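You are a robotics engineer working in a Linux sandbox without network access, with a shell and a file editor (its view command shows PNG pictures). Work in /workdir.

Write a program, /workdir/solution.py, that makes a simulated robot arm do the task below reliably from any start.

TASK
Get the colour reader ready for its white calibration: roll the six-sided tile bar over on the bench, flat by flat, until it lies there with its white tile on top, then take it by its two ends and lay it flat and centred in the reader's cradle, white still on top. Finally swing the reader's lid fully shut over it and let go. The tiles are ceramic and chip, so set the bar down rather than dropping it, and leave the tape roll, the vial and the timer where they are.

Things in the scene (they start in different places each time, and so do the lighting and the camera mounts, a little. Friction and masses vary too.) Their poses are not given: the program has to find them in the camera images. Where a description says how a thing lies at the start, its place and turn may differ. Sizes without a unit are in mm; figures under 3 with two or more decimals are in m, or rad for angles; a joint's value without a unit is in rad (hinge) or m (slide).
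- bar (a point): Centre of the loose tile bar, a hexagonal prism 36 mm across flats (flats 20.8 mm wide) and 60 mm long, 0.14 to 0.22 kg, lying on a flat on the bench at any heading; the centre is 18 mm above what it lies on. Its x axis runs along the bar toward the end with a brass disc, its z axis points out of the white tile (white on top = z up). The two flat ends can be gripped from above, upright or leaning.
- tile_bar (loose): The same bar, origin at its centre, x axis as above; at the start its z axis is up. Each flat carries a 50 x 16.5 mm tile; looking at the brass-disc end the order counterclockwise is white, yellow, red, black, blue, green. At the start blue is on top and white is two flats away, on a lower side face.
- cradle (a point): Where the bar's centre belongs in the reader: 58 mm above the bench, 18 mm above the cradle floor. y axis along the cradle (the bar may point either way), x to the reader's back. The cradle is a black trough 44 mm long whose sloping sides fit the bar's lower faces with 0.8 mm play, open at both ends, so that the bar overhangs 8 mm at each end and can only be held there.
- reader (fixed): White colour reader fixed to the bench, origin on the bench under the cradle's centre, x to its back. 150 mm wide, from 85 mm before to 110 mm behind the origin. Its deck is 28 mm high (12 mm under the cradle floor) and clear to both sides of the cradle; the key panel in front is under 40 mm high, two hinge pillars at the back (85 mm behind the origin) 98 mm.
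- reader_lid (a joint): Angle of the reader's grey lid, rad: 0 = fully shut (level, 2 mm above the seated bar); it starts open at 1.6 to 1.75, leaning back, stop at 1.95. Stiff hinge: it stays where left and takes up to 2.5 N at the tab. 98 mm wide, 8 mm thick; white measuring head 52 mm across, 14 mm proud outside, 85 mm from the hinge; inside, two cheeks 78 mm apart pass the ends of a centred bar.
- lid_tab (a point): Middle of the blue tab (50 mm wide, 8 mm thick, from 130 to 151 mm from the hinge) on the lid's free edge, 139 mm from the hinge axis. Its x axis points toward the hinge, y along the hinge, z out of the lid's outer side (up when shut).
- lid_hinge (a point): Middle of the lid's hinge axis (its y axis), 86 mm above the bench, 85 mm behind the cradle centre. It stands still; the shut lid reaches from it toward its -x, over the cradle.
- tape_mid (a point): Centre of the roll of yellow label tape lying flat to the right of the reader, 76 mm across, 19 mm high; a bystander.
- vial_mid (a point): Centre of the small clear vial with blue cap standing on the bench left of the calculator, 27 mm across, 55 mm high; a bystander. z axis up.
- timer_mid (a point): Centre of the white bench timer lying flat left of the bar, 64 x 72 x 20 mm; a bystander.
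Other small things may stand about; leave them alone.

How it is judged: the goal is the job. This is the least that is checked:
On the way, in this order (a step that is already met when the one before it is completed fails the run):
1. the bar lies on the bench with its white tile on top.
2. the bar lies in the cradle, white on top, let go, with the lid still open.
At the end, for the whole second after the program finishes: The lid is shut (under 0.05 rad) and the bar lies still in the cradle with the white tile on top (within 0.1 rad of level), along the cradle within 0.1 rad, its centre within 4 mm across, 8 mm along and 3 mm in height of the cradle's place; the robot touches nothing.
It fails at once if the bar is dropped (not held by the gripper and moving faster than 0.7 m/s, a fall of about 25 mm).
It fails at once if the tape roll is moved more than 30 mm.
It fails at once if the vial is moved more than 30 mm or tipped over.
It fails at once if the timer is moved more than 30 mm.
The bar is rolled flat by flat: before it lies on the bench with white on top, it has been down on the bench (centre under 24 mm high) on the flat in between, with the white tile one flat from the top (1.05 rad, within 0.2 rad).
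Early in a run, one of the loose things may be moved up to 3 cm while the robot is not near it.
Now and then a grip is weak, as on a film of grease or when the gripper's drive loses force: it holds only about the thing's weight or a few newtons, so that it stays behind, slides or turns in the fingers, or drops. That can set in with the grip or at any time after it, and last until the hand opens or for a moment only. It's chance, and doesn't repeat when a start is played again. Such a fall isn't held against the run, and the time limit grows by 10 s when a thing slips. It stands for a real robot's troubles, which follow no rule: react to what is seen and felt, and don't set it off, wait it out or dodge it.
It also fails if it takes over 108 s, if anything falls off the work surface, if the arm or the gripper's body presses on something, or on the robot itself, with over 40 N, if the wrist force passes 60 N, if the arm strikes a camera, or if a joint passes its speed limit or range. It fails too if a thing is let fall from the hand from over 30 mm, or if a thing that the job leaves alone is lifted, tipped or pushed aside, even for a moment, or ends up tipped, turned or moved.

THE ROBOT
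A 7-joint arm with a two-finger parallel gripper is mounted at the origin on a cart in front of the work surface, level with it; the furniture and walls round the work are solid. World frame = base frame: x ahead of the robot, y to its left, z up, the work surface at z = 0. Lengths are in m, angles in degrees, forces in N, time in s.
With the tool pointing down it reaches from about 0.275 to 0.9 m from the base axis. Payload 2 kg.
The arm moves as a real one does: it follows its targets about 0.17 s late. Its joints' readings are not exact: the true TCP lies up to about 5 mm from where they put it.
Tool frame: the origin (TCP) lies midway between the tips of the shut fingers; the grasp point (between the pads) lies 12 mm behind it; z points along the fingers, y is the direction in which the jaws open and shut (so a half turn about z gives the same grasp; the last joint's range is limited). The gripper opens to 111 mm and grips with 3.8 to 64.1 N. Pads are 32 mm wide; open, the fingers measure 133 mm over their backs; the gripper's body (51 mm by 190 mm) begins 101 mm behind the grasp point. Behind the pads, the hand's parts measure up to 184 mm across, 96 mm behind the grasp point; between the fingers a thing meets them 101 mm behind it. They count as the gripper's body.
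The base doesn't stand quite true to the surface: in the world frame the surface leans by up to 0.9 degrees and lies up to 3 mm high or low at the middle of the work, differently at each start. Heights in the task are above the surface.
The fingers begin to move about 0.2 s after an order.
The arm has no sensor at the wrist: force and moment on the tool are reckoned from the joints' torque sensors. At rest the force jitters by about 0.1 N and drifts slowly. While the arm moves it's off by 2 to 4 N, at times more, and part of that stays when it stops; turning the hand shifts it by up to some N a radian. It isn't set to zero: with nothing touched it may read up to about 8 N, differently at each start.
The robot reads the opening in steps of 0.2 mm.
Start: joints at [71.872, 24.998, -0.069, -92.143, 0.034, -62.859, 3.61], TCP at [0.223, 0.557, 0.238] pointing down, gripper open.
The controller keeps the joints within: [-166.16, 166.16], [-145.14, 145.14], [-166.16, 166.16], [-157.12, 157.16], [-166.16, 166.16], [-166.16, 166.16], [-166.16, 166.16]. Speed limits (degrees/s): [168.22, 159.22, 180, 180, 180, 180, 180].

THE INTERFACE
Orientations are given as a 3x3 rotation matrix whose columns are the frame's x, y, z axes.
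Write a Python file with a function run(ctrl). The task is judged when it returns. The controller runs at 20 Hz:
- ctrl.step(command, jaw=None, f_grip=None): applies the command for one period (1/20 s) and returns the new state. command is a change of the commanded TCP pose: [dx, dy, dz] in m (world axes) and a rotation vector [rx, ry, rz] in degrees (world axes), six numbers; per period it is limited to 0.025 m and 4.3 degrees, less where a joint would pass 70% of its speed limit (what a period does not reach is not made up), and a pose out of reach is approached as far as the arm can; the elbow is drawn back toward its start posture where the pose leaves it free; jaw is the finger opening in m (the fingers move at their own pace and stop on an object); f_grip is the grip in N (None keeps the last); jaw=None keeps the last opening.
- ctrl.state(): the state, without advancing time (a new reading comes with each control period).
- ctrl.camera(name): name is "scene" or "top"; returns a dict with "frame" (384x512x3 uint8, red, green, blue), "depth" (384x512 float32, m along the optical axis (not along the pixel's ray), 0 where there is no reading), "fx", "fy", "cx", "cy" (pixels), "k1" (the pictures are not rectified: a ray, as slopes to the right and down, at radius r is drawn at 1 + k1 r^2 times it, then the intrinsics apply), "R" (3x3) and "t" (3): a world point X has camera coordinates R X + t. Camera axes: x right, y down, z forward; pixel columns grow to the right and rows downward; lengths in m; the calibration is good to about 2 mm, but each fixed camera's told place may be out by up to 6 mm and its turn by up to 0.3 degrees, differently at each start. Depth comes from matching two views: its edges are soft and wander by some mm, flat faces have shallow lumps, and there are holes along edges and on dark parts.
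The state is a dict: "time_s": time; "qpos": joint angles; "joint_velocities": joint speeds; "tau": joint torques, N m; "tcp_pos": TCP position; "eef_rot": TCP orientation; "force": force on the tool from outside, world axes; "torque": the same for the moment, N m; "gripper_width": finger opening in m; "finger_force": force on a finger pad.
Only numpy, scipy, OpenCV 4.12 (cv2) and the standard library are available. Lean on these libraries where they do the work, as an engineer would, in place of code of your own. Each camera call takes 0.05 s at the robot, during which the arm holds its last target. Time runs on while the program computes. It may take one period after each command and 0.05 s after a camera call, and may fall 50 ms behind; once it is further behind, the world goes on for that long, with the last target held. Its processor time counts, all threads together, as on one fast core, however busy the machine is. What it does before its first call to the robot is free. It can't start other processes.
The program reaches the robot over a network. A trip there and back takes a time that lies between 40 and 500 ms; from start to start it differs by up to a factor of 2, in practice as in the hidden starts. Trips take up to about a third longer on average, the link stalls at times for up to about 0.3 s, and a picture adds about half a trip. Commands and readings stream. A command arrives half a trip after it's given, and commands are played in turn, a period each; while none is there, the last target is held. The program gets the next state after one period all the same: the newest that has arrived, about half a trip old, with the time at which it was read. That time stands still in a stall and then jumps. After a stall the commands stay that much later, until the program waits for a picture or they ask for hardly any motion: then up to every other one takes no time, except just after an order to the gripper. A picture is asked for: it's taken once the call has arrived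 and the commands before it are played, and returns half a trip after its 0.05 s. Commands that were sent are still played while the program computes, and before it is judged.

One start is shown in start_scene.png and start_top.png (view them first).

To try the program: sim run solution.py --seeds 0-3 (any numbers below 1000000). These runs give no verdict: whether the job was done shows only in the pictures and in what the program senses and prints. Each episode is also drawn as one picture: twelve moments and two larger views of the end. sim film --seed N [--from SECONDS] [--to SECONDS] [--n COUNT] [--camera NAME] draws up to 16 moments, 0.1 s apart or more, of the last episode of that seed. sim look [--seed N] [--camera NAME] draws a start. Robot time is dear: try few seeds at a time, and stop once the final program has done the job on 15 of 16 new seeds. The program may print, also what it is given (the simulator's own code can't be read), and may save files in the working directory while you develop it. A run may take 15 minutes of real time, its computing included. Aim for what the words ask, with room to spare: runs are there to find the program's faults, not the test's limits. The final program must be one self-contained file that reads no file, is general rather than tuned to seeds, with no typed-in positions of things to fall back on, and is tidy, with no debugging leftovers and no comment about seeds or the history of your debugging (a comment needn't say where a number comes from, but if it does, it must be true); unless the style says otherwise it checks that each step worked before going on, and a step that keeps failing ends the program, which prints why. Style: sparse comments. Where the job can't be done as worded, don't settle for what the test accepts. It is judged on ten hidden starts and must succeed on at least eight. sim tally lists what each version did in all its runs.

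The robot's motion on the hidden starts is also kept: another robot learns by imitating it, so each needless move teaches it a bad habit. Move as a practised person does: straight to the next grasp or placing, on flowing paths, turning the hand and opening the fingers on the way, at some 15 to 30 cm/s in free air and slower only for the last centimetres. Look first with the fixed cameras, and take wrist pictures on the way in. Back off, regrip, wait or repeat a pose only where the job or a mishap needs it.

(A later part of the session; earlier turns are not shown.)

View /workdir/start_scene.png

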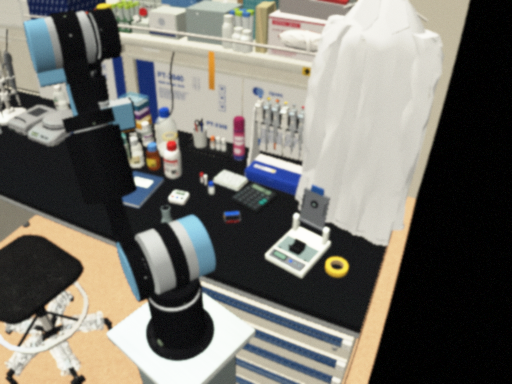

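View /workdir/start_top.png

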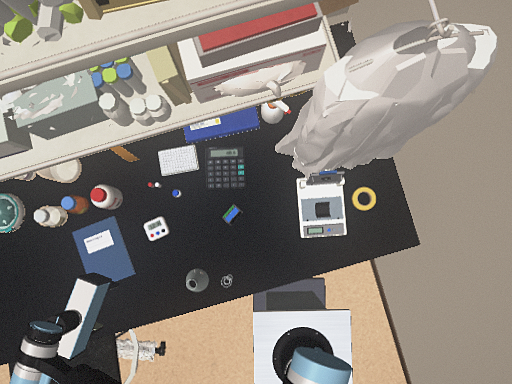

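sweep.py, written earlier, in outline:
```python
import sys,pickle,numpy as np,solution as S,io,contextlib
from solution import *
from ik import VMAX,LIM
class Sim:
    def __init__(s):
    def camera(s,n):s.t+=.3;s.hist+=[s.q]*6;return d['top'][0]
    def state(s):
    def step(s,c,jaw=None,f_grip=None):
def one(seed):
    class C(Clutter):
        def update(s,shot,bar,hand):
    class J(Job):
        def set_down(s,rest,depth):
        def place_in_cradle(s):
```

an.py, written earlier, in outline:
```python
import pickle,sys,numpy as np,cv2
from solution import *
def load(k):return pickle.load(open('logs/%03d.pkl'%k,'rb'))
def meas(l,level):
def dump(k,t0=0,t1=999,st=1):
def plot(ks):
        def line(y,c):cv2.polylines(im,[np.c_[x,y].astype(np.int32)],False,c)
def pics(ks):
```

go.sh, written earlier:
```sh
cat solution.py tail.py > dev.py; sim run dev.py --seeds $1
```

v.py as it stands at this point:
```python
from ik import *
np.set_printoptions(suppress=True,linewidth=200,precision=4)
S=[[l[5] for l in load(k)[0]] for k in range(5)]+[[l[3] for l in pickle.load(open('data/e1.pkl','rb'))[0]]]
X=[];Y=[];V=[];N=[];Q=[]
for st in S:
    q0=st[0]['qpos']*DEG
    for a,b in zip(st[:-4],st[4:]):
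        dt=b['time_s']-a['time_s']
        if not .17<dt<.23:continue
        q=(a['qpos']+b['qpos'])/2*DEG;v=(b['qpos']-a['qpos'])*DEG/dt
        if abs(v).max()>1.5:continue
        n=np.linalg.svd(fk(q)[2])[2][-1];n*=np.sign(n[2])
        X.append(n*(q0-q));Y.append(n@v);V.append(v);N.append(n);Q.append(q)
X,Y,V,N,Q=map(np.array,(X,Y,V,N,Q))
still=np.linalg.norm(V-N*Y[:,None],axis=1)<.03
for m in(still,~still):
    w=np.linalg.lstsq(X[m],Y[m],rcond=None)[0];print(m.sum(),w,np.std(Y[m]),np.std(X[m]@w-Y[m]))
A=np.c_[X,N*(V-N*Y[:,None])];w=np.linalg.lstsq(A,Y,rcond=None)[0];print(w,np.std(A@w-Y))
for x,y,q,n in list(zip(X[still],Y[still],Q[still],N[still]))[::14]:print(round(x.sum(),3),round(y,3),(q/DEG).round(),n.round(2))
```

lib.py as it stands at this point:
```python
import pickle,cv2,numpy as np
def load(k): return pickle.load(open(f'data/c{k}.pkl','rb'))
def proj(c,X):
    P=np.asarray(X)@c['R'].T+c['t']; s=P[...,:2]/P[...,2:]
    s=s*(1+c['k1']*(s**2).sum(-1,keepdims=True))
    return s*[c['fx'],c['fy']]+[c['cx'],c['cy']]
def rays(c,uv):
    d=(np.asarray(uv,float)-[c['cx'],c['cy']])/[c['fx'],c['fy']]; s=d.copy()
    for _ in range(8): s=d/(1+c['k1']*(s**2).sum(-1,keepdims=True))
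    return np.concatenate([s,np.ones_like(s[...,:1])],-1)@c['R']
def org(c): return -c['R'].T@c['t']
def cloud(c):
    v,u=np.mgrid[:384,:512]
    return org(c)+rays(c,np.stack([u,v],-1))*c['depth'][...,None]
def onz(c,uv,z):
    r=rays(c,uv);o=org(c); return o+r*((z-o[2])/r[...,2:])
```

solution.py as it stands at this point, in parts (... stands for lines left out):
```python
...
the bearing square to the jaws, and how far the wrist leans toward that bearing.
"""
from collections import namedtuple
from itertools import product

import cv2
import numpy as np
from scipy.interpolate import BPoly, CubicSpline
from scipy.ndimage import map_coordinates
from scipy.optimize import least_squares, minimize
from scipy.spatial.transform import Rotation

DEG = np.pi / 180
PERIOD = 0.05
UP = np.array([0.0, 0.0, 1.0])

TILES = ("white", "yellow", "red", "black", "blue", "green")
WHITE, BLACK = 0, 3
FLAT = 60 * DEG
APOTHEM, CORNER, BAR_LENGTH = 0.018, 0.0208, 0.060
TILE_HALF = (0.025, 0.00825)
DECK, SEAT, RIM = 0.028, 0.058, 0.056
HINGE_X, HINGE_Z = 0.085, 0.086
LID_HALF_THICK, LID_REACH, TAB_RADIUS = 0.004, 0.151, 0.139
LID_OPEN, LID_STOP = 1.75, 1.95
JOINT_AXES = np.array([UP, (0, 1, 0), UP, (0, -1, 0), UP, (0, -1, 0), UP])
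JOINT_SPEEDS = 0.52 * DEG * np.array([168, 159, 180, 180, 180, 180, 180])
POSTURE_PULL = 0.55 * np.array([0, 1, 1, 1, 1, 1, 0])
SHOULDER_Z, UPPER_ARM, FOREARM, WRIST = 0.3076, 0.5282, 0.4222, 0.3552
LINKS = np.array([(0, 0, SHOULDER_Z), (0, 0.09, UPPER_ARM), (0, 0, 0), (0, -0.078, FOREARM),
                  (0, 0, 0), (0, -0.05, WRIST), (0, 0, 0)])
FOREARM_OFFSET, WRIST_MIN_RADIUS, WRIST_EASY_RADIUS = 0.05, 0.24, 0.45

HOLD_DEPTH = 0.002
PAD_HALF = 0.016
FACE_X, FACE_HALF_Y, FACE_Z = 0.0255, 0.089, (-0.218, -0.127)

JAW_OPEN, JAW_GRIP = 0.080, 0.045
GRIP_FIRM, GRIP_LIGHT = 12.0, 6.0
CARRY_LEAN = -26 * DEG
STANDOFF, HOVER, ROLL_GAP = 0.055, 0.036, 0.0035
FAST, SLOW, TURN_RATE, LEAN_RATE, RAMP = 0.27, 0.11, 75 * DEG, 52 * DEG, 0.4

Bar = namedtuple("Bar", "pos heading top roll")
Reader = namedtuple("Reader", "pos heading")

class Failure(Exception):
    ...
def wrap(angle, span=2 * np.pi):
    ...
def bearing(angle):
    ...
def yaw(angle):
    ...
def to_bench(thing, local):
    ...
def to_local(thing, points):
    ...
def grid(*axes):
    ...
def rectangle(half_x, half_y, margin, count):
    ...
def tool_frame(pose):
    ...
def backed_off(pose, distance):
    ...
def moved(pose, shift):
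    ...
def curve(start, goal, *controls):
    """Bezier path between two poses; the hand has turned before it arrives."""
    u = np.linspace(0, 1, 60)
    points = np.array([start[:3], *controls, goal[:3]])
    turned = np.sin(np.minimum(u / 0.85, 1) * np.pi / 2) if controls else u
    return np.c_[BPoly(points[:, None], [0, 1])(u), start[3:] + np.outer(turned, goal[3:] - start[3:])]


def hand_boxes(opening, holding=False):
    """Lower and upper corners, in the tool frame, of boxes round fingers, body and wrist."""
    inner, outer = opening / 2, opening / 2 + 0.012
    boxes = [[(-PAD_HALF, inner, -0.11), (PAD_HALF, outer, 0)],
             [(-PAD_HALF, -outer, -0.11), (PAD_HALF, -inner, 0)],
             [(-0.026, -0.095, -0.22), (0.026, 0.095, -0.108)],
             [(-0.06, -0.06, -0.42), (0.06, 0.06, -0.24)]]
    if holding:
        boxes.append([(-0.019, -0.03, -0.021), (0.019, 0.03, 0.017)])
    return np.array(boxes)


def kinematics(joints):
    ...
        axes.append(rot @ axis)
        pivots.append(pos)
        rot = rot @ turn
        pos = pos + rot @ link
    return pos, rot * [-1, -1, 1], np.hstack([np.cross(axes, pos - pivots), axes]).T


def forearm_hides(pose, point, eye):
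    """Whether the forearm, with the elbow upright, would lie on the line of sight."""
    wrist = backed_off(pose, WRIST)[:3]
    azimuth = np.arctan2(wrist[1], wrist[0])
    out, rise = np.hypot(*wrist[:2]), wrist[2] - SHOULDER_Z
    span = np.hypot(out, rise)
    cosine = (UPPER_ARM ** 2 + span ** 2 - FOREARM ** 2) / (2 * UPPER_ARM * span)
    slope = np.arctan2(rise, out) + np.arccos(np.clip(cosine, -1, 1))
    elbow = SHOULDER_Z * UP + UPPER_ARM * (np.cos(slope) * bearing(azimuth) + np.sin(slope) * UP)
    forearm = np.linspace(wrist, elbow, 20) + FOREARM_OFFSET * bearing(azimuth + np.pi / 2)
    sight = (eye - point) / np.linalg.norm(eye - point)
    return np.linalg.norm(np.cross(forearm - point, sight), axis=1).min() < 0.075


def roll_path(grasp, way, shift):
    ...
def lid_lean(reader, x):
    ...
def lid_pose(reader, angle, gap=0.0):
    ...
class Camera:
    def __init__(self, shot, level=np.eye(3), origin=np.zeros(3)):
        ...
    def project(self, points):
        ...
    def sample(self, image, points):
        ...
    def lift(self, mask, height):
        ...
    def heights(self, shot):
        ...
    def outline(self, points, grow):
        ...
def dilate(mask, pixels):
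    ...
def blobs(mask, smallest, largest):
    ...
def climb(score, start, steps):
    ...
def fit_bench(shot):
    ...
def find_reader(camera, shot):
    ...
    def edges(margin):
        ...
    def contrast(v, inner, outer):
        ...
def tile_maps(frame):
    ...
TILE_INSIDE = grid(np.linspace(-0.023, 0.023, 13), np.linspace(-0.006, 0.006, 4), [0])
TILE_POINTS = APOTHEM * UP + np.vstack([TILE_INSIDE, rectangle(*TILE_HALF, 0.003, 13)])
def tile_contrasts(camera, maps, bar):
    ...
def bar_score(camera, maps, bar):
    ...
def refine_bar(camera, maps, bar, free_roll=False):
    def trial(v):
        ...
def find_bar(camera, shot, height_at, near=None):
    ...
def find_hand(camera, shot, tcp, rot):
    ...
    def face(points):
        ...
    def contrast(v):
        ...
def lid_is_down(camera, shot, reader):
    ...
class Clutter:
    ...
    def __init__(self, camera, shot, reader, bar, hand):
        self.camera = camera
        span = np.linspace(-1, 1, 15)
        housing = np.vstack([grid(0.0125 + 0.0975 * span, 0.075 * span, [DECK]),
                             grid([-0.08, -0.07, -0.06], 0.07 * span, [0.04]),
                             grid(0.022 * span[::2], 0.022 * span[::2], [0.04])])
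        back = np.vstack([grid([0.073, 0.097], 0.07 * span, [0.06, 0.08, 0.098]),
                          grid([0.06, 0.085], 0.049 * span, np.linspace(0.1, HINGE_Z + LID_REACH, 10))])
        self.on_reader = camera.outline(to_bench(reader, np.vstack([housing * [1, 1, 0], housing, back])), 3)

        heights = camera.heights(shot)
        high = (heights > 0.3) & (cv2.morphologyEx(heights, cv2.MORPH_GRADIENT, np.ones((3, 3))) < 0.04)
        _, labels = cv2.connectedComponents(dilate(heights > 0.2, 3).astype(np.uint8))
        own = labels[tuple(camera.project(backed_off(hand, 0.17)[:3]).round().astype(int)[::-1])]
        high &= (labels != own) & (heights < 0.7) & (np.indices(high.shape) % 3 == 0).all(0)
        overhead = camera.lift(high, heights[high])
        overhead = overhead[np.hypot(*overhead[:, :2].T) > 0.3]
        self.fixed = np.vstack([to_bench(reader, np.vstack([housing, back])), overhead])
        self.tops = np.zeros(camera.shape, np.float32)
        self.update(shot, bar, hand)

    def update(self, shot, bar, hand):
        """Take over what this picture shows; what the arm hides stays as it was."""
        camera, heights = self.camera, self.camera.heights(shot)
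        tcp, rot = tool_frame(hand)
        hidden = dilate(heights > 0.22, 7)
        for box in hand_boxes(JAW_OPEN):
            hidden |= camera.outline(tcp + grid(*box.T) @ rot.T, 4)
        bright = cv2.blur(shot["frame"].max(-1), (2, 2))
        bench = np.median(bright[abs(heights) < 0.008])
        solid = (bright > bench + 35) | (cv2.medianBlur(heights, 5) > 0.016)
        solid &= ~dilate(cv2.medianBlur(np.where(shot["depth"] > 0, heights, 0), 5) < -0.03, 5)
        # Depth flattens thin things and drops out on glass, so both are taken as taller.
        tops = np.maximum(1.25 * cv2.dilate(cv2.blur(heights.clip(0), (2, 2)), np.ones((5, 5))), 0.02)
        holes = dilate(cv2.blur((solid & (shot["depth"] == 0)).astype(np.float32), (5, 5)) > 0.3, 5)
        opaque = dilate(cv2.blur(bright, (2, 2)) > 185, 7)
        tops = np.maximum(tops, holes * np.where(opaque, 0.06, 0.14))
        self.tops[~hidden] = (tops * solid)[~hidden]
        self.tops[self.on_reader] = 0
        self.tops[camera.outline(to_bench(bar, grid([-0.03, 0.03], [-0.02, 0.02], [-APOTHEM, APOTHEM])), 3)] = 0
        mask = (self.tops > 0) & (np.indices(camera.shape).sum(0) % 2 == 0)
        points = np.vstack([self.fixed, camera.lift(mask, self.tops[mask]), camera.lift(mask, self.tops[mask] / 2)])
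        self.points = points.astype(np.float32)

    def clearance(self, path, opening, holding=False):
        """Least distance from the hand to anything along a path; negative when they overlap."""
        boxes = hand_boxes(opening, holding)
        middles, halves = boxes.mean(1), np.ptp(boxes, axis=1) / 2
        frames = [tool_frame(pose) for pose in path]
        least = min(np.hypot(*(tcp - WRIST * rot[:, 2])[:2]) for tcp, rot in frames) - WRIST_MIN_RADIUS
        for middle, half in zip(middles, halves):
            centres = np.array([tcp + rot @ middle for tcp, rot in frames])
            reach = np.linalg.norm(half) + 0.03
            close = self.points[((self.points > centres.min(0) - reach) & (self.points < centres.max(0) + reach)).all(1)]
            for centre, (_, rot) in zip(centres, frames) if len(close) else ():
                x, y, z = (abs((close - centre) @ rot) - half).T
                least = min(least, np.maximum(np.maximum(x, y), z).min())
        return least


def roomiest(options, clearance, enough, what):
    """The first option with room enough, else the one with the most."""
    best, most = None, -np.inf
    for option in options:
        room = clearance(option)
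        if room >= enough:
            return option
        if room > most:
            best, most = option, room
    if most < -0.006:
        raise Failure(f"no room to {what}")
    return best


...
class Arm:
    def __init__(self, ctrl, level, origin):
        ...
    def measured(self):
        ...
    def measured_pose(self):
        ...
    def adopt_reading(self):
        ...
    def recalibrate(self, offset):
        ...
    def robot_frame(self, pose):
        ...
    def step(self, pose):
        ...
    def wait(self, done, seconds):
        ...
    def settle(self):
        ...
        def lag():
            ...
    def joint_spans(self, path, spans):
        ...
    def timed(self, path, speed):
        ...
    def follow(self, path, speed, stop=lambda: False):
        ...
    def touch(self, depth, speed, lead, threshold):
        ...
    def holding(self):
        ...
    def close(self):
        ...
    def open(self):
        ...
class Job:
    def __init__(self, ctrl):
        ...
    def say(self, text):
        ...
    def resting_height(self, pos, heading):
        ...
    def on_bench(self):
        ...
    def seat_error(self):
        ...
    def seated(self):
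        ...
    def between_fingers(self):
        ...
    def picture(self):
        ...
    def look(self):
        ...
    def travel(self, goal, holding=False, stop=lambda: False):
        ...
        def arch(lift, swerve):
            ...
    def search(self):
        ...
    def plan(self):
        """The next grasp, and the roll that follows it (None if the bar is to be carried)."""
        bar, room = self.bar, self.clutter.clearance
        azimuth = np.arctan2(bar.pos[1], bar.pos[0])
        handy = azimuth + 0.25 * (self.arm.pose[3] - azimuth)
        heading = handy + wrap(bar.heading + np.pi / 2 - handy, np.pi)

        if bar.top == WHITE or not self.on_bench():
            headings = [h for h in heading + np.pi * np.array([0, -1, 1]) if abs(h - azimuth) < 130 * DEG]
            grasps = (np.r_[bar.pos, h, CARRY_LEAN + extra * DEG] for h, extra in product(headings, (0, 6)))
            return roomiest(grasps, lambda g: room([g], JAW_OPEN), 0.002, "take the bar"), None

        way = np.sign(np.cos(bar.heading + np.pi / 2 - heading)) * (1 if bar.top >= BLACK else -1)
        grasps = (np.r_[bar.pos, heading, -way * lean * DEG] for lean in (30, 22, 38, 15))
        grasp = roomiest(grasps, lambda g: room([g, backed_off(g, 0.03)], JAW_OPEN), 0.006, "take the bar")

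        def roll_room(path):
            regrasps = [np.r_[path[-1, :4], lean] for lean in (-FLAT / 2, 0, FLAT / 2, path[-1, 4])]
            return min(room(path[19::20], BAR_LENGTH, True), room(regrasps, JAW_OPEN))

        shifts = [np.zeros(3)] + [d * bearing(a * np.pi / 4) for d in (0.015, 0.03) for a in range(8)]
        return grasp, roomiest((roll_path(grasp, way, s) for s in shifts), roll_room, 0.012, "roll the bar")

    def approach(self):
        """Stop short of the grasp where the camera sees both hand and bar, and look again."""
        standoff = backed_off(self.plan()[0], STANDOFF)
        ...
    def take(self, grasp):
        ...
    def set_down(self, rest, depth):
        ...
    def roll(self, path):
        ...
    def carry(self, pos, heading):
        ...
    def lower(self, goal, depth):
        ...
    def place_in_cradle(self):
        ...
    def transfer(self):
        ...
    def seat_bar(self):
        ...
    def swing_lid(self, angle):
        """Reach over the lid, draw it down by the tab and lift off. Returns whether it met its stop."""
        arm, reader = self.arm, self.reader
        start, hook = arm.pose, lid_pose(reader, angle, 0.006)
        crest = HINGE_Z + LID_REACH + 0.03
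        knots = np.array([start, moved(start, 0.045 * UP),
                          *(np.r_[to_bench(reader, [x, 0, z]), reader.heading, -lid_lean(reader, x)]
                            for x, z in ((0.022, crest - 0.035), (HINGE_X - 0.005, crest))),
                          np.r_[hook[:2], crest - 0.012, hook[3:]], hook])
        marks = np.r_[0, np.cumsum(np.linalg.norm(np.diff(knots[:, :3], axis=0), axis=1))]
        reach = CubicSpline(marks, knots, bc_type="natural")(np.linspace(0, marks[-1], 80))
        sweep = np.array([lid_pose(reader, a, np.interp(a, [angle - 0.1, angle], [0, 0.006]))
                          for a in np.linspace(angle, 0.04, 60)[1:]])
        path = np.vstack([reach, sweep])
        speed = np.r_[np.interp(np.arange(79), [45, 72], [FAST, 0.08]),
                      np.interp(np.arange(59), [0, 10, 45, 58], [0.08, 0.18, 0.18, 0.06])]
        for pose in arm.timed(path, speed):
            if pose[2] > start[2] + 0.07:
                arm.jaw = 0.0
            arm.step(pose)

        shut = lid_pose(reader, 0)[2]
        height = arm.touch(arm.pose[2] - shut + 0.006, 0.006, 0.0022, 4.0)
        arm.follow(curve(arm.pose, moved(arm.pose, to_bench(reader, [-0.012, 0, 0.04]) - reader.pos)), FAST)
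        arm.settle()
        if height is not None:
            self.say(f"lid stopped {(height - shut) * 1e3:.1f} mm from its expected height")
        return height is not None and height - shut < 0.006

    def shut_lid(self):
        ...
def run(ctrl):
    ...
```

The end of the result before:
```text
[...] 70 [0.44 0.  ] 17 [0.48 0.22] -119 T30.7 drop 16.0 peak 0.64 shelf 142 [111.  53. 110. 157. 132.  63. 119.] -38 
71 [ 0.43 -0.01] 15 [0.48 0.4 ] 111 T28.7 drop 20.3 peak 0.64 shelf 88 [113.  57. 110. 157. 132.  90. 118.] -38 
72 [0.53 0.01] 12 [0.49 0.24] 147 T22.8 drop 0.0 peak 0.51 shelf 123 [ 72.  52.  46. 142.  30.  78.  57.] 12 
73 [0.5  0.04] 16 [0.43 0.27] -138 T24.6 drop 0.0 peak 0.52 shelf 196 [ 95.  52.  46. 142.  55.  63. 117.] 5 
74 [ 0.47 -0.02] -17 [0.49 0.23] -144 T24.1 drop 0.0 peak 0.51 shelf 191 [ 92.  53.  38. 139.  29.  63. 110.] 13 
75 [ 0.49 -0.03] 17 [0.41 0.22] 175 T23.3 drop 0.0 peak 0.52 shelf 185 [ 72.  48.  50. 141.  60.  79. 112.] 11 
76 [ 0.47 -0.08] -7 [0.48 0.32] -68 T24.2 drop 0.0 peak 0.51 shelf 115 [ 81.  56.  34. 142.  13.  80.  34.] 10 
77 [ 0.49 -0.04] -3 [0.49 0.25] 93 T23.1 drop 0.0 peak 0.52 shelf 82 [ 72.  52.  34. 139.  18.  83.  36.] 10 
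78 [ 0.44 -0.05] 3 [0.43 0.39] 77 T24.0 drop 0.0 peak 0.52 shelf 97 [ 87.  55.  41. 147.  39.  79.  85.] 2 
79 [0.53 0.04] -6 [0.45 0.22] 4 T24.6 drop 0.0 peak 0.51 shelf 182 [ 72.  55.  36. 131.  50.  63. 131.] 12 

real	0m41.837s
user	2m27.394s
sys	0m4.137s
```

```bash
cd /workdir; cat > v.py <<'E'
import sweep
from sweep import *
np.set_printoptions(suppress=True,linewidth=200)
keep=[];O=Sim.__init__
def I(s):O(s);keep.append(s)
Sim.__init__=I
for seed in(1,16):
    print(one(seed));Q=np.array(keep[-1].Q)
    for i in range(235,min(420,len(Q)),5):
        p,R,J=kinematics(Q[i]);print(i,p.round(3),round(np.arcsin(R[2,0])/DEG),(Q[i]/DEG).round(),np.linalg.svd(J)[1][-1].round(3))
E
OMP_NUM_THREADS=1 python3 v.py
```

```text
(1, array([ 0.41, -0.04]), 10, array([0.49, 0.34]), -61, 'T29.0 drop 31.3 peak 0.58 shelf 116', array([115.,  58., 108., 157., 133.,  84., 121.]), -38, '')
235 [0.474 0.3   0.102] 26 [  62.   31.  -24. -123.   10.   -4.   18.] 0.16
240 [0.456 0.237 0.107] 26 [  59.   27.  -24. -130.    9.   -2.   17.] 0.135
245 [0.439 0.173 0.107] 26 [  51.   23.  -22. -136.    7.    2.   13.] 0.111
250 [0.424 0.108 0.106] 26 [  36.   18.  -15. -142.    3.    5.    9.] 0.092
255 [0.413 0.047 0.102] 26 [  16.   14.   -4. -148.   -7.    8.    8.] 0.081
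260 [ 0.407 -0.008  0.097] 26 [  -6.   13.    6. -152.  -21.   11.   10.] 0.066
265 [ 0.413 -0.044  0.091] 26 [ -18.   14.   10. -152.  -29.   13.   11.] 0.063
270 [ 0.414 -0.045  0.09 ] 26 [ -19.   14.   12. -152.  -28.   12.   10.] 0.063
275 [ 0.414 -0.045  0.085] 26 [ -19.   15.   11. -152.  -26.   13.    8.] 0.069
280 [ 0.414 -0.045  0.067] 26 [ -16.   19.    9. -152.  -21.   17.    2.] 0.091
285 [ 0.414 -0.045  0.059] 26 [ -16.   21.    8. -152.  -18.   18.   -0.] 0.1
290 [ 0.414 -0.045  0.059] 26 [ -16.   21.    9. -152.  -17.   18.   -1.] 0.101
295 [ 0.414 -0.045  0.056] 26 [ -16.   21.   10. -152.  -16.   18.   -2.] 0.103
300 [ 0.414 -0.045  0.054] 26 [ -17.   22.   10. -152.  -15.   19.   -3.] 0.106
305 [ 0.414 -0.045  0.054] 26 [ -17.   21.   11. -152.  -14.   19.   -4.] 0.106
310 [ 0.414 -0.045  0.082] 27 [ -22.   15.   16. -153.  -18.   13.    1.] 0.074
315 [ 0.413 -0.045  0.117] 25 [ -43.    6.   40. -155.  -36.    5.   21.] 0.023
320 [ 0.43  -0.046  0.135] 25 [ -64.    2.   63. -157.  -55.    4.   44.] 0.015
325 [ 0.441 -0.046  0.147] 25 [ -78.   -1.   76. -157.  -77.    7.   66.] 0.019
330 [ 0.442 -0.046  0.16 ] 23 [ -93.  -10.   86. -155.  -99.   17.   87.] 0.062
335 [ 0.445 -0.046  0.197] 17 [-100.  -26.   79. -146. -119.   40.  102.] 0.109
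340 [ 0.473 -0.042  0.254] 9 [-105.  -34.   78. -131. -133.   59.  116.] 0.17
345 [ 0.523 -0.033  0.277] 11 [-108.  -35.   82. -124. -132.   61.  120.] 0.185
350 [ 0.561 -0.026  0.277] 13 [-111.  -35.   87. -122. -129.   59.  120.] 0.191
355 [ 0.581 -0.022  0.262] 14 [-114.  -36.   91. -122. -125.   57.  119.] 0.195
360 [ 0.581 -0.022  0.242] 14 [-115.  -37.   93. -124. -123.   54.  117.] 0.192
365 [ 0.57  -0.024  0.233] 13 [-115.  -38.   93. -125. -122.   55.  117.] 0.191
370 [ 0.543 -0.029  0.235] 10 [-114.  -38.   90. -126. -126.   57.  117.] 0.192
375 [ 0.501 -0.036  0.231] 10 [-110.  -35.   85. -131. -127.   55.  114.] 0.17
380 [ 0.461 -0.044  0.214] 10 [-106.  -33.   82. -137. -127.   52.  111.] 0.148
385 [ 0.428 -0.049  0.185] 10 [-105.  -30.   83. -143. -125.   45.  107.] 0.122
390 [ 0.404 -0.053  0.149] 10 [-107.  -27.   91. -149. -120.   36.  103.] 0.092
395 [ 0.395 -0.055  0.123] 10 [-112.  -24.  101. -152. -112.   29.  100.] 0.07
400 [ 0.392 -0.055  0.111] 10 [-114.  -24.  108. -154. -105.   26.   96.] 0.061
405 [ 0.392 -0.055  0.11 ] 10 [-115.  -25.  107. -154. -104.   27.   94.] 0.062
410 [ 0.392 -0.055  0.11 ] 10 [-115.  -26.  107. -154. -103.   28.   93.] 0.063
415 [ 0.392 -0.055  0.11 ] 10 [-114.  -26.  107. -154. -102.   28.   92.] 0.064
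(16, array([ 0.49, -0.08]), 17, array([0.39, 0.23]), -124, 'T25.2 drop 0.2 peak 0.71 shelf 191', array([131.,  49., 128., 148.,  75.,  66.,  87.]), -37, '')
235 [0.415 0.197 0.017] 26 [  76.   49.  -36. -126.    5.   -8.   81.] 0.225
240 [0.415 0.197 0.026] 26 [  77.   48.  -36. -127.    3.   -8.   80.] 0.222
245 [0.417 0.191 0.072] 26 [  76.   39.  -38. -132.   -5.   -2.   69.] 0.196
250 [0.428 0.148 0.1  ] 26 [  62.   28.  -34. -139.  -18.    6.   51.] 0.152
255 [0.441 0.097 0.106] 26 [  40.   22.  -25. -143.  -30.   10.   41.] 0.101
260 [0.453 0.05  0.106] 26 [  18.   19.  -14. -145.  -43.   12.   37.] 0.068
265 [ 0.467 -0.006  0.103] 26 [  -4.   18.   -4. -145.  -60.   14.   38.] 0.053
270 [ 0.483 -0.066  0.095] 26 [ -20.   20.    1. -143.  -74.   15.   41.] 0.052
275 [ 0.487 -0.082  0.09 ] 26 [ -24.   21.    4. -142.  -75.   15.   39.] 0.052
280 [ 0.487 -0.082  0.089] 26 [ -26.   21.    7. -143.  -73.   14.   38.] 0.05
285 [ 0.487 -0.082  0.078] 26 [ -25.   22.    7. -143.  -65.   14.   31.] 0.056
290 [ 0.487 -0.082  0.062] 26 [ -23.   25.    6. -143.  -56.   15.   22.] 0.07
295 [ 0.487 -0.081  0.059] 26 [ -25.   25.    8. -143.  -52.   15.   19.] 0.072
300 [ 0.487 -0.081  0.058] 26 [ -26.   25.   10. -143.  -50.   14.   16.] 0.073
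305 [ 0.487 -0.081  0.055] 26 [ -27.   25.   12. -143.  -46.   13.   13.] 0.076
310 [ 0.487 -0.081  0.054] 26 [ -28.   25.   14. -143.  -44.   13.   11.] 0.078
315 [ 0.487 -0.081  0.058] 26 [ -31.   24.   17. -144.  -42.   12.   10.] 0.076
320 [ 0.487 -0.082  0.094] 26 [ -46.   18.   35. -146.  -49.    5.   19.] 0.045
325 [ 0.487 -0.082  0.111] 25 [ -62.   15.   57. -148.  -50.   -2.   24.] 0.034
330 [ 0.487 -0.082  0.122] 24 [ -74.   14.   74. -148.  -42.   -7.   21.] 0.038
335 [ 0.487 -0.082  0.148] 20 [ -87.   12.   95. -144.  -24.  -19.   11.] 0.049
340 [ 0.496 -0.08   0.205] 11 [ -92.    9.  103. -131.  -11.  -40.    1.] 0.05
345 [ 0.536 -0.068  0.253] 15 [-101.   -0.  109. -124.    5.  -41.  -13.] 0.005
350 [ 0.581 -0.055  0.266] 21 [-112.   -6.  118. -121.   17.  -36.  -22.] 0.041
355 [ 0.614 -0.045  0.261] 23 [-120.  -13.  123. -118.   28.  -35.  -31.] 0.083
360 [ 0.626 -0.041  0.244] 24 [-124.  -17.  126. -117.   36.  -33.  -38.] 0.107
365 [ 0.624 -0.041  0.224] 24 [-126.  -20.  127. -118.   42.  -32.  -43.] 0.119
370 [ 0.608 -0.046  0.223] 22 [-123.  -20.  122. -119.   42.  -34.  -45.] 0.119
375 [ 0.577 -0.056  0.224] 18 [-119.  -21.  116. -119.   40.  -40.  -45.] 0.121
380 [ 0.535 -0.068  0.215] 12 [-118.  -23.  112. -121.   38.  -45.  -44.] 0.128
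385 [ 0.498 -0.079  0.194] 8 [-118.  -24.  112. -124.   37.  -45.  -46.] 0.129
390 [ 0.468 -0.088  0.163] 8 [-120.  -24.  115. -129.   40.  -40.  -50.] 0.118
395 [ 0.448 -0.094  0.129] 8 [-125.  -25.  122. -133.   46.  -34.  -55.] 0.115
400 [ 0.441 -0.096  0.105] 8 [-129.  -27.  127. -134.   51.  -31.  -60.] 0.117
405 [ 0.439 -0.096  0.096] 8 [-131.  -28.  128. -134.   54.  -30.  -63.] 0.118
410 [ 0.439 -0.096  0.095] 8 [-131.  -29.  127. -134.   56.  -31.  -65.] 0.121
415 [ 0.439 -0.096  0.094] 8 [-131.  -30.  126. -134.   58.  -32.  -67.] 0.123
```

```bash
cd /workdir; python3 - <<'E'
s=open('solution.py').read()
def rep(a,b):
    global s
    assert s.count(a)==1,a
    s=s.replace(a,b)
i=s.index("        knots = np.array([start");j=s.index("        sweep = np.array")
s=s[:i]+'''        # The hand straightens while still low: higher up, the wrist would be near a singularity.
        x = to_local(reader, start[:3])[0]
        way = [(x, start[2] + 0.025), (x, start[2] + 0.06), (0.022, crest - 0.035), (HINGE_X - 0.005, crest)]
        knots = np.array([start, *(np.r_[to_bench(reader, [x, 0, z]), reader.heading, -lid_lean(reader, x)] for x, z in way),
                          np.r_[hook[:2], crest - 0.012, hook[3:]], hook])
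        marks = np.r_[0, np.cumsum(np.linalg.norm(np.diff(knots, axis=0) * [1, 1, 1, 0.2, 0.2], axis=1))]
        reach = Akima1DInterpolator(marks, knots, method="makima")(np.linspace(0, marks[-1], 80))
'''+s[j:]
rep("BPoly, CubicSpline","Akima1DInterpolator, BPoly")
rep("CARRY_LEAN = -26","CARRY_LEAN = -23")
rep("for d in (0.015, 0.03) for","for d in (0.015, 0.03, 0.05) for")
rep("[45, 72], [FAST","[52, 74], [FAST")
open('solution.py','w').write(s)
E
cat > summ.py <<'E'
from sweep import *
from multiprocessing import Pool
np.set_printoptions(suppress=True,linewidth=200)
R=Pool(4).map(one,range(int(sys.argv[1]),int(sys.argv[2])))
for r in R:
    w=r[5].split()
    if r[-1] or float(w[2])>1 or float(w[6])<70 or r[6][2]>62 or r[6].max()>153 or r[7]<0 or float(w[0][1:])>26:print(*r)
E
time OMP_NUM_THREADS=1 python3 summ.py 0 240
```

```text
0 [0.51 0.02] -3 [0.49 0.4 ] 83 T23.8 drop 0.0 peak 0.52 shelf 57 [ 86.  55.  35. 134.  23.  85.  78.] 11 
20 [ 0.44 -0.08] 16 [0.39 0.35] 50 T24.9 drop 0.0 peak 0.57 shelf 161 [ 87.  56.  41. 155.  55.  74. 118.] 4 
31 [ 0.53 -0.  ] 17 [0.4  0.39] -27 T0.3 drop 0.0 peak 0.00 shelf 320 [72. 25.  0. 92.  0. 63.  4.] 25 no room to roll the bar
35 [0.45 0.04] 16 [0.39 0.22] 27 T0.3 drop 0.0 peak 0.00 shelf 320 [72. 25.  0. 92.  0. 63.  4.] 25 no room to roll the bar
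89 [0.45 0.04] 8 [0.48 0.4 ] 89 T23.4 drop 0.0 peak 0.51 shelf 62 [ 85.  55.  35. 142.  21.  86.  67.] 8 
98 [ 0.42 -0.08] 16 [0.43 0.4 ] -91 T24.4 drop 0.0 peak 0.52 shelf 122 [ 99.  53.  43. 154.  55.  74.  76.] 1 
118 [0.48 0.04] -10 [0.39 0.35] -8 T24.9 drop 0.0 peak 0.53 shelf 195 [ 73.  58.  41. 132.  98.  71. 158.] 8 
157 [0.42 0.01] -13 [0.39 0.38] -33 T0.3 drop 0.0 peak 0.00 shelf 320 [72. 25.  0. 92.  0. 63.  4.] 25 no room to roll the bar
177 [ 0.49 -0.02] 16 [0.4  0.22] -142 T0.3 drop 0.0 peak 0.00 shelf 320 [72. 25.  0. 92.  0. 63.  4.] 25 no room to roll the bar
195 [0.43 0.02] 14 [0.4 0.3] -47 T0.3 drop 0.0 peak 0.00 shelf 320 [72. 25.  0. 92.  0. 63.  4.] 25 no room to take the bar
213 [ 0.47 -0.02] -11 [0.49 0.39] 173 T23.8 drop 0.0 peak 0.52 shelf 119 [ 72.  55.  63. 137.  36.  70.  85.] 14 

real	2m8.204s
user	7m51.133s
sys	0m9.811s
```

```bash
cd /workdir; python3 - <<'E'
s=open('solution.py').read()
def rep(a,b):
    global s
    assert s.count(a)==1,a
    s=s.replace(a,b)
rep('''def forearm_hides(pose, point, eye):
    """Whether the forearm, with the elbow upright, would lie on the line of sight."""
''','''def forearm(pose):
    """Points along the forearm, taking the elbow to be upright."""
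''')
rep('''    forearm = np.linspace(wrist, elbow, 20) + FOREARM_OFFSET * bearing(azimuth + np.pi / 2)
''','''    return np.linspace(wrist, elbow, 20) + FOREARM_OFFSET * bearing(azimuth + np.pi / 2)


def forearm_hides(pose, point, eye):
''')
rep("np.cross(forearm - point","np.cross(forearm(pose) - point")
rep("""        overhead = overhead[np.hypot(*overhead[:, :2].T) > 0.3]
        self.fixed = np.vstack([to_bench(reader, np.vstack([housing, back])), overhead])
""","""        self.overhead = KDTree(overhead[np.hypot(*overhead[:, :2].T) > 0.3])
        self.fixed = to_bench(reader, np.vstack([housing, back]))
""")
rep("""        for middle, half in zip(middles, halves):
""","""        arm = np.vstack([np.vstack([forearm(pose)[::2], backed_off(pose, WRIST)[:3]]) for pose in path])
        least = min(least, self.overhead.query(arm, distance_upper_bound=0.12)[0].min() - 0.065)
        for middle, half in zip(middles, halves):
""")
rep("from scipy.spatial.transform","from scipy.spatial import KDTree\nfrom scipy.spatial.transform")
open('solution.py','w').write(s)
E
cat > v.py <<'E'
import sweep
from sweep import *
np.set_printoptions(suppress=True,linewidth=200)
oc=Clutter.clearance
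def cl(self,path,opening,holding=False):
    r=oc(self,path,opening,holding)
    if r<0:
        best=(9,)
        for pose in path:
            tcp,rot=tool_frame(pose);Q=(self.points-tcp)@rot
            for i,b in enumerate(hand_boxes(opening,holding)):
                d=(abs(Q-b.mean(0))-np.ptp(b,axis=0)/2).max(1);j=d.argmin()
                if d[j]<best[0]:best=(round(d[j],4),i,self.points[j].round(3),pose[:3].round(3),(pose[3:]/DEG).round())
        out.append((round(r,4),best))
    return r
Clutter.clearance=cl
for seed in(0,89,31,35,177,195):
    out=[];print(*one(seed))
    for o in sorted(out,key=lambda o:-o[0])[:2]+out[:1]:print('   ',o)
E
OMP_NUM_THREADS=1 python3 v.py
```

```text
0 [0.51 0.02] -3 [0.49 0.4 ] 83 T23.8 drop 0.0 peak 0.52 shelf 57 [ 86.  55.  35. 134.  23.  85.  78.] 11 
89 [0.45 0.04] 8 [0.48 0.4 ] 89 T23.4 drop 0.0 peak 0.51 shelf 62 [ 85.  55.  35. 142.  21.  86.  67.] 8 
31 [ 0.53 -0.  ] 17 [0.4  0.39] -27 T0.3 drop 0.0 peak 0.00 shelf 320 [72. 25.  0. 92.  0. 63.  4.] 25 no room to roll the bar
    (np.float64(-0.0024), (np.float64(-0.0024), 3, array([0.519, 0.576, 0.192], dtype=float32), array([0.372, 0.368, 0.022]), array([63., 45.])))
    (np.float64(-0.0046), (np.float64(-0.0046), 3, array([0.519, 0.576, 0.192], dtype=float32), array([0.407, 0.354, 0.022]), array([63., 45.])))
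    (np.float64(-0.0188), (np.float64(-0.0188), 2, array([0.296, 0.349, 0.14 ], dtype=float32), array([0.398, 0.385, 0.018]), array([ 63., -30.])))
35 [0.45 0.04] 16 [0.39 0.22] 27 T0.3 drop 0.0 peak 0.00 shelf 320 [72. 25.  0. 92.  0. 63.  4.] 25 no room to roll the bar
    (np.float64(-0.0003), (np.float64(-0.0003), 3, array([0.497, 0.103, 0.237], dtype=float32), array([0.39 , 0.22 , 0.018]), array([117., -22.])))
    (np.float64(-0.004), (np.float64(-0.004), 2, array([0.287, 0.306, 0.14 ], dtype=float32), array([0.416, 0.204, 0.022]), array([117.,  45.])))
    (np.float64(-0.0213), (np.float64(-0.0213), 3, array([0.501, 0.09 , 0.237], dtype=float32), array([0.39 , 0.22 , 0.018]), array([117., -30.])))
177 [ 0.49 -0.02] 16 [0.4  0.22] -142 T0.3 drop 0.0 peak 0.00 shelf 320 [72. 25.  0. 92.  0. 63.  4.] 25 no room to roll the bar
    (np.float64(-0.0106), (np.float64(-0.0106), 2, array([0.29 , 0.221, 0.14 ], dtype=float32), array([0.395, 0.22 , 0.018]), array([128.,  22.])))
    (np.float64(-0.0168), (np.float64(-0.0168), 2, array([0.29 , 0.227, 0.14 ], dtype=float32), array([0.395, 0.22 , 0.018]), array([128.,  30.])))
    (np.float64(-0.0168), (np.float64(-0.0168), 2, array([0.29 , 0.227, 0.14 ], dtype=float32), array([0.395, 0.22 , 0.018]), array([128.,  30.])))
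195 [0.43 0.02] 14 [0.4 0.3] -47 T0.3 drop 0.0 peak 0.00 shelf 320 [72. 25.  0. 92.  0. 63.  4.] 25 no room to take the bar
    (np.float64(-0.0069), (np.float64(-0.0069), 2, array([0.298, 0.329, 0.14 ], dtype=float32), array([0.396, 0.302, 0.018]), array([ 43., -15.])))
    (np.float64(-0.0134), (np.float64(-0.0134), 2, array([0.281, 0.306, 0.14 ], dtype=float32), array([0.396, 0.302, 0.018]), array([ 43., -38.])))
    (np.float64(-0.0174), (np.float64(-0.0174), 2, array([0.287, 0.306, 0.14 ], dtype=float32), array([0.396, 0.302, 0.018]), array([ 43., -30.])))
```

```bash
cd /workdir; cat > t.py <<'E'
from lib import *
L,pics=pickle.load(open('data/e1.pkl','rb'))
def tri(a,ua,b,ub):
    A=[];B=[]
    for c,u in((a,ua),(b,ub)):
        r=rays(c,u);r/=np.linalg.norm(r);M=np.eye(3)-np.outer(r,r);A.append(M);B.append(M@org(c))
    return np.linalg.lstsq(np.vstack(A),np.concatenate(B),rcond=None)[0]
d=load(3);a=d['top'][0];b=d['scene'][0]
oa=proj(a,[.4,.33,0]).round()-75;ob=proj(b,[.3,.3,.05]).round()-75
f=lambda x,y:np.array([x,y])/3.4-.5
print(tri(a,oa+f(228,938-510),b,ob+f(1209-1020,716-510)),tri(a,oa+f(348,929-510),b,ob+f(1286-1020,757-510)))
E
python3 t.py
python3 - <<'E'
s=open('solution.py').read()
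def rep(a,b):
    global s
    assert s.count(a)==1,a
    s=s.replace(a,b)
rep("[(-0.06, -0.06, -0.42), (0.06, 0.06, -0.24)]]","[(-0.03, -0.03, -0.3), (0.03, 0.03, -0.22)],\n             [(-0.065, -0.065, -0.42), (0.065, 0.065, -0.3)]]")
rep("(5, 5)) > 0.3, 5)","(5, 5)) > 0.3, 3)")
rep("0.06, 0.14))","0.06, 0.125))")
rep("tops = np.maximum(1.25 *","tops = np.maximum(1.2 *")
rep("""        self.overhead = KDTree(overhead[np.hypot(*overhead[:, :2].T) > 0.3])
""","""        overhead = overhead[np.hypot(*overhead[:, :2].T) > 0.3]
        self.overhead = KDTree(np.vstack([overhead, overhead - 0.07 * UP]))
""")
open('solution.py','w').write(s)
E
OMP_NUM_THREADS=1 python3 v.py; OMP_NUM_THREADS=1 python3 off.py | grep -v '^ ' | head -8
```

View /workdir/pics/a.png

```text
[0.25677944 0.34318243 0.12539403] [0.26215492 0.23836902 0.12578953]
0 [0.51 0.02] -3 [0.49 0.4 ] 83 T0.3 drop 0.0 peak 0.00 shelf 320 [72. 25.  0. 92.  0. 63.  4.] 25 no room to move the hand
    (np.float64(-0.0062), (np.float64(0.0328), 2, array([0.513, 0.606, 0.187], dtype=float32), array([0.408, 0.539, 0.138]), array([-7., 30.])))
    (np.float64(-0.0264), (np.float64(0.0269), 1, array([0.549, 0.406, 0.049], dtype=float32), array([0.512, 0.398, 0.068]), array([-7., 30.])))
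    (np.float64(-0.0062), (np.float64(0.0328), 2, array([0.513, 0.606, 0.187], dtype=float32), array([0.408, 0.539, 0.138]), array([-7., 30.])))
89 [0.45 0.04] 8 [0.48 0.4 ] 89 T0.3 drop 0.0 peak 0.00 shelf 320 [72. 25.  0. 92.  0. 63.  4.] 25 no room to move the hand
    (np.float64(-0.004), (np.float64(-0.004), 2, array([0.531, 0.579, 0.184], dtype=float32), array([0.444, 0.49 , 0.109]), array([-1., 38.])))
    (np.float64(-0.0185), (np.float64(0.0268), 0, array([0.544, 0.382, 0.039], dtype=float32), array([0.512, 0.396, 0.063]), array([-1., 38.])))
    (np.float64(-0.004), (np.float64(-0.004), 2, array([0.531, 0.579, 0.184], dtype=float32), array([0.444, 0.49 , 0.109]), array([-1., 38.])))
31 [ 0.53 -0.  ] 17 [0.4  0.39] -27 T24.0 drop 0.0 peak 0.51 shelf 177 [ 72.  61.  26. 133.  20.  88.  40.] 12 
    (np.float64(-0.0099), (np.float64(-0.0099), 2, array([0.288, 0.351, 0.125], dtype=float32), array([0.398, 0.385, 0.018]), array([ 63., -30.])))
    (np.float64(-0.0099), (np.float64(-0.0099), 2, array([0.288, 0.351, 0.125], dtype=float32), array([0.398, 0.385, 0.018]), array([ 63., -30.])))
    (np.float64(-0.0099), (np.float64(-0.0099), 2, array([0.288, 0.351, 0.125], dtype=float32), array([0.398, 0.385, 0.018]), array([ 63., -30.])))
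35 [0.45 0.04] 16 [0.39 0.22] 27 T24.8 drop 0.0 peak 0.52 shelf 196 [ 84.  59.  37. 142.  42.  63. 130.] 13 
    (np.float64(-0.0), (np.float64(-0.0), 3, array([0.497, 0.103, 0.237], dtype=float32), array([0.407, 0.236, 0.022]), array([117., -30.])))
    (np.float64(-0.0002), (np.float64(-0.0002), 3, array([0.501, 0.09 , 0.237], dtype=float32), array([0.402, 0.218, 0.022]), array([117., -30.])))
    (np.float64(-0.0045), (np.float64(-0.0045), 2, array([0.283, 0.234, 0.125], dtype=float32), array([0.384, 0.233, 0.024]), array([117.,  18.])))
177 [ 0.49 -0.02] 16 [0.4  0.22] -142 T0.3 drop 0.0 peak 0.00 shelf 320 [72. 25.  0. 92.  0. 63.  4.] 25 no room to roll the bar
    (np.float64(-0.004), (np.float64(-0.004), 2, array([0.283, 0.216, 0.125], dtype=float32), array([0.395, 0.22 , 0.018]), array([128.,  22.])))
    (np.float64(-0.0159), (np.float64(-0.0159), 2, array([0.288, 0.228, 0.125], dtype=float32), array([0.395, 0.22 , 0.018]), array([128.,  30.])))
    (np.float64(-0.0159), (np.float64(-0.0159), 2, array([0.288, 0.228, 0.125], dtype=float32), array([0.395, 0.22 , 0.018]), array([128.,  30.])))
195 [0.43 0.02] 14 [0.4 0.3] -47 T24.1 drop 0.0 peak 0.52 shelf 148 [ 72.  62.  20. 147.  17.  94.  20.] 7 
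    (np.float64(-0.0002), (np.float64(-0.0002), 1, array([0.291, 0.349, 0.125], dtype=float32), array([0.342, 0.326, 0.103]), array([ 43., -15.])))
    (np.float64(-0.0053), (np.float64(-0.0053), 2, array([0.291, 0.337, 0.125], dtype=float32), array([0.411, 0.331, 0.022]), array([ 43., -30.])))
    (np.float64(-0.0066), (np.float64(-0.0066), 2, array([0.279, 0.313, 0.125], dtype=float32), array([0.396, 0.302, 0.018]), array([ 43., -30.])))
0 0.19 0.02 19722 [ 0.4975 -0.0335  0.    ] -14.1 [0.4775 0.3875 0.018 ] 98.5 4 {0: 0.88, 1: 0.64} [ 9. 22.] 0.029 [-0.021 -0.003]
1 0.18 0.02 19166 [ 0.4801 -0.0069  0.    ] -11.8 [0.4738 0.3284 0.018 ] -166.5 4 {0: 0.83, 1: 0.67} [104.  30.] 0.02 [ 0.005 -0.02 ]
2 0.22 0.02 19142 [0.5182 0.0251 0.    ] 12.6 [0.4528 0.2403 0.018 ] 315.9 4 {0: 0.89, 1: 0.75} [ 46. -30.] 0.033 [0.014 0.015]
3 0.15 0.02 18546 [ 0.4496 -0.0198  0.    ] -12.2 [0.4694 0.3116 0.018 ] 243.8 4 {0: 0.84, 1: 0.69} [-26. -30.] 0.04 [ 0.019 -0.009]
4 0.23 0.02 18886 [ 0.4688 -0.076   0.    ] 2.5 [0.4326 0.2875 0.018 ] 230.1 4 {0: 0.74, 1: 0.71} [-40. -30.] 0.038 [ 0.016 -0.013]
5 0.21 0.02 18636 [0.4223 0.0273 0.    ] -6.3 [0.4018 0.302  0.018 ] -147.9 4 {0: 0.79, 1: 0.67} [122.  30.] 0.043 [ 0.011 -0.018]
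6 0.16 0.07 18682 [ 0.4455 -0.0562  0.    ] -3.3 [0.4553 0.2789 0.018 ] 302.6 4 {0: 0.88, 1: 0.64} [ 33. -30.] 0.034 [0.003 0.011]
7 0.17 0.02 19252 [0.4732 0.0083 0.    ] -7.7 [0.4457 0.3714 0.018 ] 122.8 4 {0: 0.9, 1: 0.67} [33. 30.] 0.013 [-0.017 -0.011]
```

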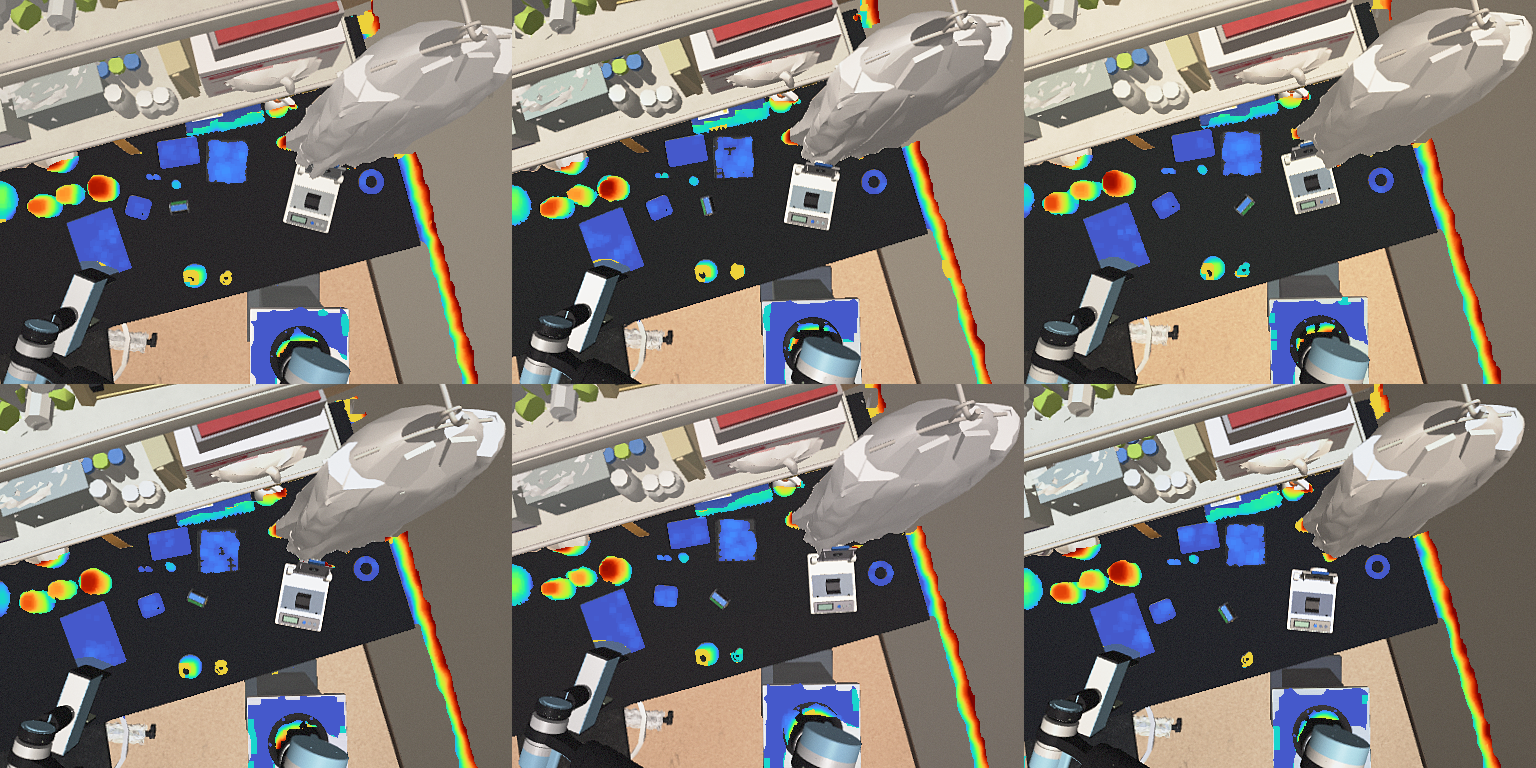

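```bash
cd /workdir; python3 - <<'E'
s=open('solution.py').read()
def rep(a,b):
    global s
    assert s.count(a)==1,a
    s=s.replace(a,b)
rep("opaque = dilate(cv2.blur(bright, (2, 2)) > 185, 7)","opaque = dilate(cv2.erode(shot[\"frame\"].max(-1), np.ones((3, 3))) > 160, 7)")
rep("0.06, 0.125))","0.06, 0.13))")
rep("overhead - 0.07 * UP","overhead - 0.045 * UP")
rep(".min() - 0.065)",".min() - 0.05)")
rep("""    turned = np.sin(np.minimum(u / 0.85, 1) * np.pi / 2) if controls else u
    return np.c_[BPoly(points[:, None], [0, 1])(u), start[3:] + np.outer(turned, goal[3:] - start[3:])]
""","""    turned = np.sin(np.minimum(u / 0.85, 1) * np.pi / 2) if controls else u
    return np.c_[BPoly(points[:, None], [0, 1])(u), start[3:] + np.c_[turned, u] * (goal[3:] - start[3:])]
""")
rep("the hand has turned before it arrives","the heading is reached early")
rep("most < -0.006","most < -0.008")
open('solution.py','w').write(s)
E
cat > t.py <<'E'
from an import *
import glob
shots=[(pickle.load(open(f'data/c{k}.pkl','rb'))) for k in range(8)]
class Fake:
    def __init__(s,d,i):s.d=d;s.i=i
    def camera(s,n):return s.d[n][s.i]
    def state(s):return s.d['s']
for d in shots:
  r=[]
  for i in range(3):
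    p=Job(Fake(d,i)).clutter.points
    f=lambda c,R:round(float(p[np.linalg.norm(p[:,:2]-c,axis=1)<R,2].max(initial=0))*1e3)
    r.append((f([.257,.343],.03),f([.262,.238],.03),f([.55,.39],.045),f([.575,.47],.035)))
  print(r)
E
OMP_NUM_THREADS=1 python3 t.py; OMP_NUM_THREADS=1 python3 summ.py 0 120;sh go.sh 2-3; sh go.sh 5-8
```

```text
[(130, 130, 53, 28), (130, 130, 54, 22), (130, 130, 55, 30)]
[(130, 130, 57, 60), (130, 130, 60, 60), (130, 130, 56, 32)]
[(130, 130, 58, 35), (130, 130, 58, 32), (130, 130, 57, 33)]
[(130, 130, 54, 24), (130, 130, 63, 28), (130, 130, 62, 29)]
[(130, 130, 59, 34), (130, 130, 60, 29), (130, 130, 54, 27)]
[(0, 130, 60, 36), (0, 130, 54, 36), (0, 130, 48, 33)]
[(130, 130, 56, 30), (130, 130, 55, 27), (130, 130, 53, 30)]
[(130, 130, 56, 30), (130, 130, 55, 27), (130, 130, 57, 60)]
0 [0.51 0.02] -3 [0.49 0.4 ] 83 T23.7 drop 0.0 peak 0.52 shelf 56 [ 86.  55.  35. 134.  22.  84.  78.] 11 
32 [ 0.42 -0.01] 9 [0.42 0.28] -32 T26.5 drop 0.9 peak 1.00 shelf 178 [ 72.  59.  41. 148. 112.  72. 147.] 7 
89 [0.45 0.04] 8 [0.48 0.4 ] 89 T23.4 drop 0.0 peak 0.51 shelf 65 [ 85.  55.  35. 142.  19.  85.  67.] 8 
98 [ 0.42 -0.08] 16 [0.43 0.4 ] -91 T24.4 drop 0.0 peak 0.52 shelf 122 [ 93.  53.  43. 154.  55.  74.  72.] 1 
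118 [0.48 0.04] -10 [0.39 0.35] -8 T25.0 drop 0.0 peak 0.52 shelf 194 [ 73.  57.  41. 132.  98.  71. 158.] 11 
seed 2: ran (27.37 s, 0.45 s of it while the program computed)
  peaks (forces smoothed over 0.04 s; joint_speed as a share of its limit): {'wrist_N': 23.13, 'joint_speed': 0.48}
  printed:
      6.9 s  rolled from blue to green
     12.3 s  rolled from green to white
     18.1 s  let go in the cradle
     18.4 s  bar seated: -0.8 mm across, 1.7 mm along, 0.00 rad askew
     25.8 s  lid stopped -2.3 mm from its expected height
     25.8 s  lid shut
    log 6
seed 3: ran (29.18 s, 0.62 s of it while the program computed)
  peaks (forces smoothed over 0.04 s; joint_speed as a share of its limit): {'wrist_N': 23.26, 'joint_speed': 0.49}
  printed:
      8.3 s  rolled from blue to green
     13.6 s  rolled from green to white
     20.4 s  let go in the cradle
     20.6 s  bar seated: -0.3 mm across, 2.8 mm along, 0.01 rad askew
     27.6 s  lid stopped -0.2 mm from its expected height
     27.6 s  lid shut
    log 5
seed 2 drawn, picture: /workdir/pics/film_17_2.png
seed 3 drawn, picture: /workdir/pics/film_17_3.png
2 run
seed 5: ran (33.62 s, 0.81 s of it while the program computed)
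  peaks (forces smoothed over 0.04 s; joint_speed as a share of its limit): {'wrist_N': 24.86, 'joint_speed': 0.51}
  printed:
      7.3 s  rolled from blue to green
     12.3 s  rolled from green to white
     14.2 s  the bar slipped out
     25.2 s  let go in the cradle
     25.5 s  bar seated: -0.9 mm across, 0.9 mm along, -0.00 rad askew
     32.0 s  lid stopped 0.2 mm from its expected height
     32.0 s  lid shut
    log 10
seed 6: ran (27.41 s, 0.45 s of it while the program computed)
  peaks (forces smoothed over 0.04 s; joint_speed as a share of its limit): {'wrist_N': 25.63, 'joint_speed': 0.49}
  printed:
      6.9 s  rolled from blue to green
     11.6 s  rolled from green to white
     18.7 s  let go in the cradle
     19.1 s  bar seated: 0.1 mm across, 2.4 mm along, 0.00 rad askew
     25.8 s  lid stopped 0.7 mm from its expected height
     25.8 s  lid shut
    log 7
seed 7: ran (29.12 s, 0.49 s of it while the program computed)
  peaks (forces smoothed over 0.04 s; joint_speed as a share of its limit): {'wrist_N': 21.83, 'joint_speed': 0.5}
  printed:
      7.3 s  rolled from blue to green
     13.3 s  rolled from green to white
     19.5 s  let go in the cradle
     19.9 s  bar seated: -0.8 mm across, 0.5 mm along, -0.00 rad askew
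     27.4 s  lid stopped -2.4 mm from its expected height
     27.4 s  lid shut
    log 8
seed 8: ran (30.31 s, 0.61 s of it while the program computed)
  peaks (forces smoothed over 0.04 s; joint_speed as a share of its limit): {'wrist_N': 24.79, 'joint_speed': 0.51}
  printed:
      8.5 s  rolled from blue to green
     14.1 s  rolled from green to white
     20.8 s  let go in the cradle
     21.1 s  bar seated: -0.1 mm across, 1.1 mm along, 0.00 rad askew
     28.6 s  lid stopped -1.2 mm from its expected height
     28.6 s  lid shut
    log 9
seed 5 drawn, picture: /workdir/pics/film_21_5.png
seed 6 drawn, picture: /workdir/pics/film_21_6.png
seed 7 drawn, picture: /workdir/pics/film_21_7.png
seed 8 drawn, picture: /workdir/pics/film_21_8.png
4 run
```

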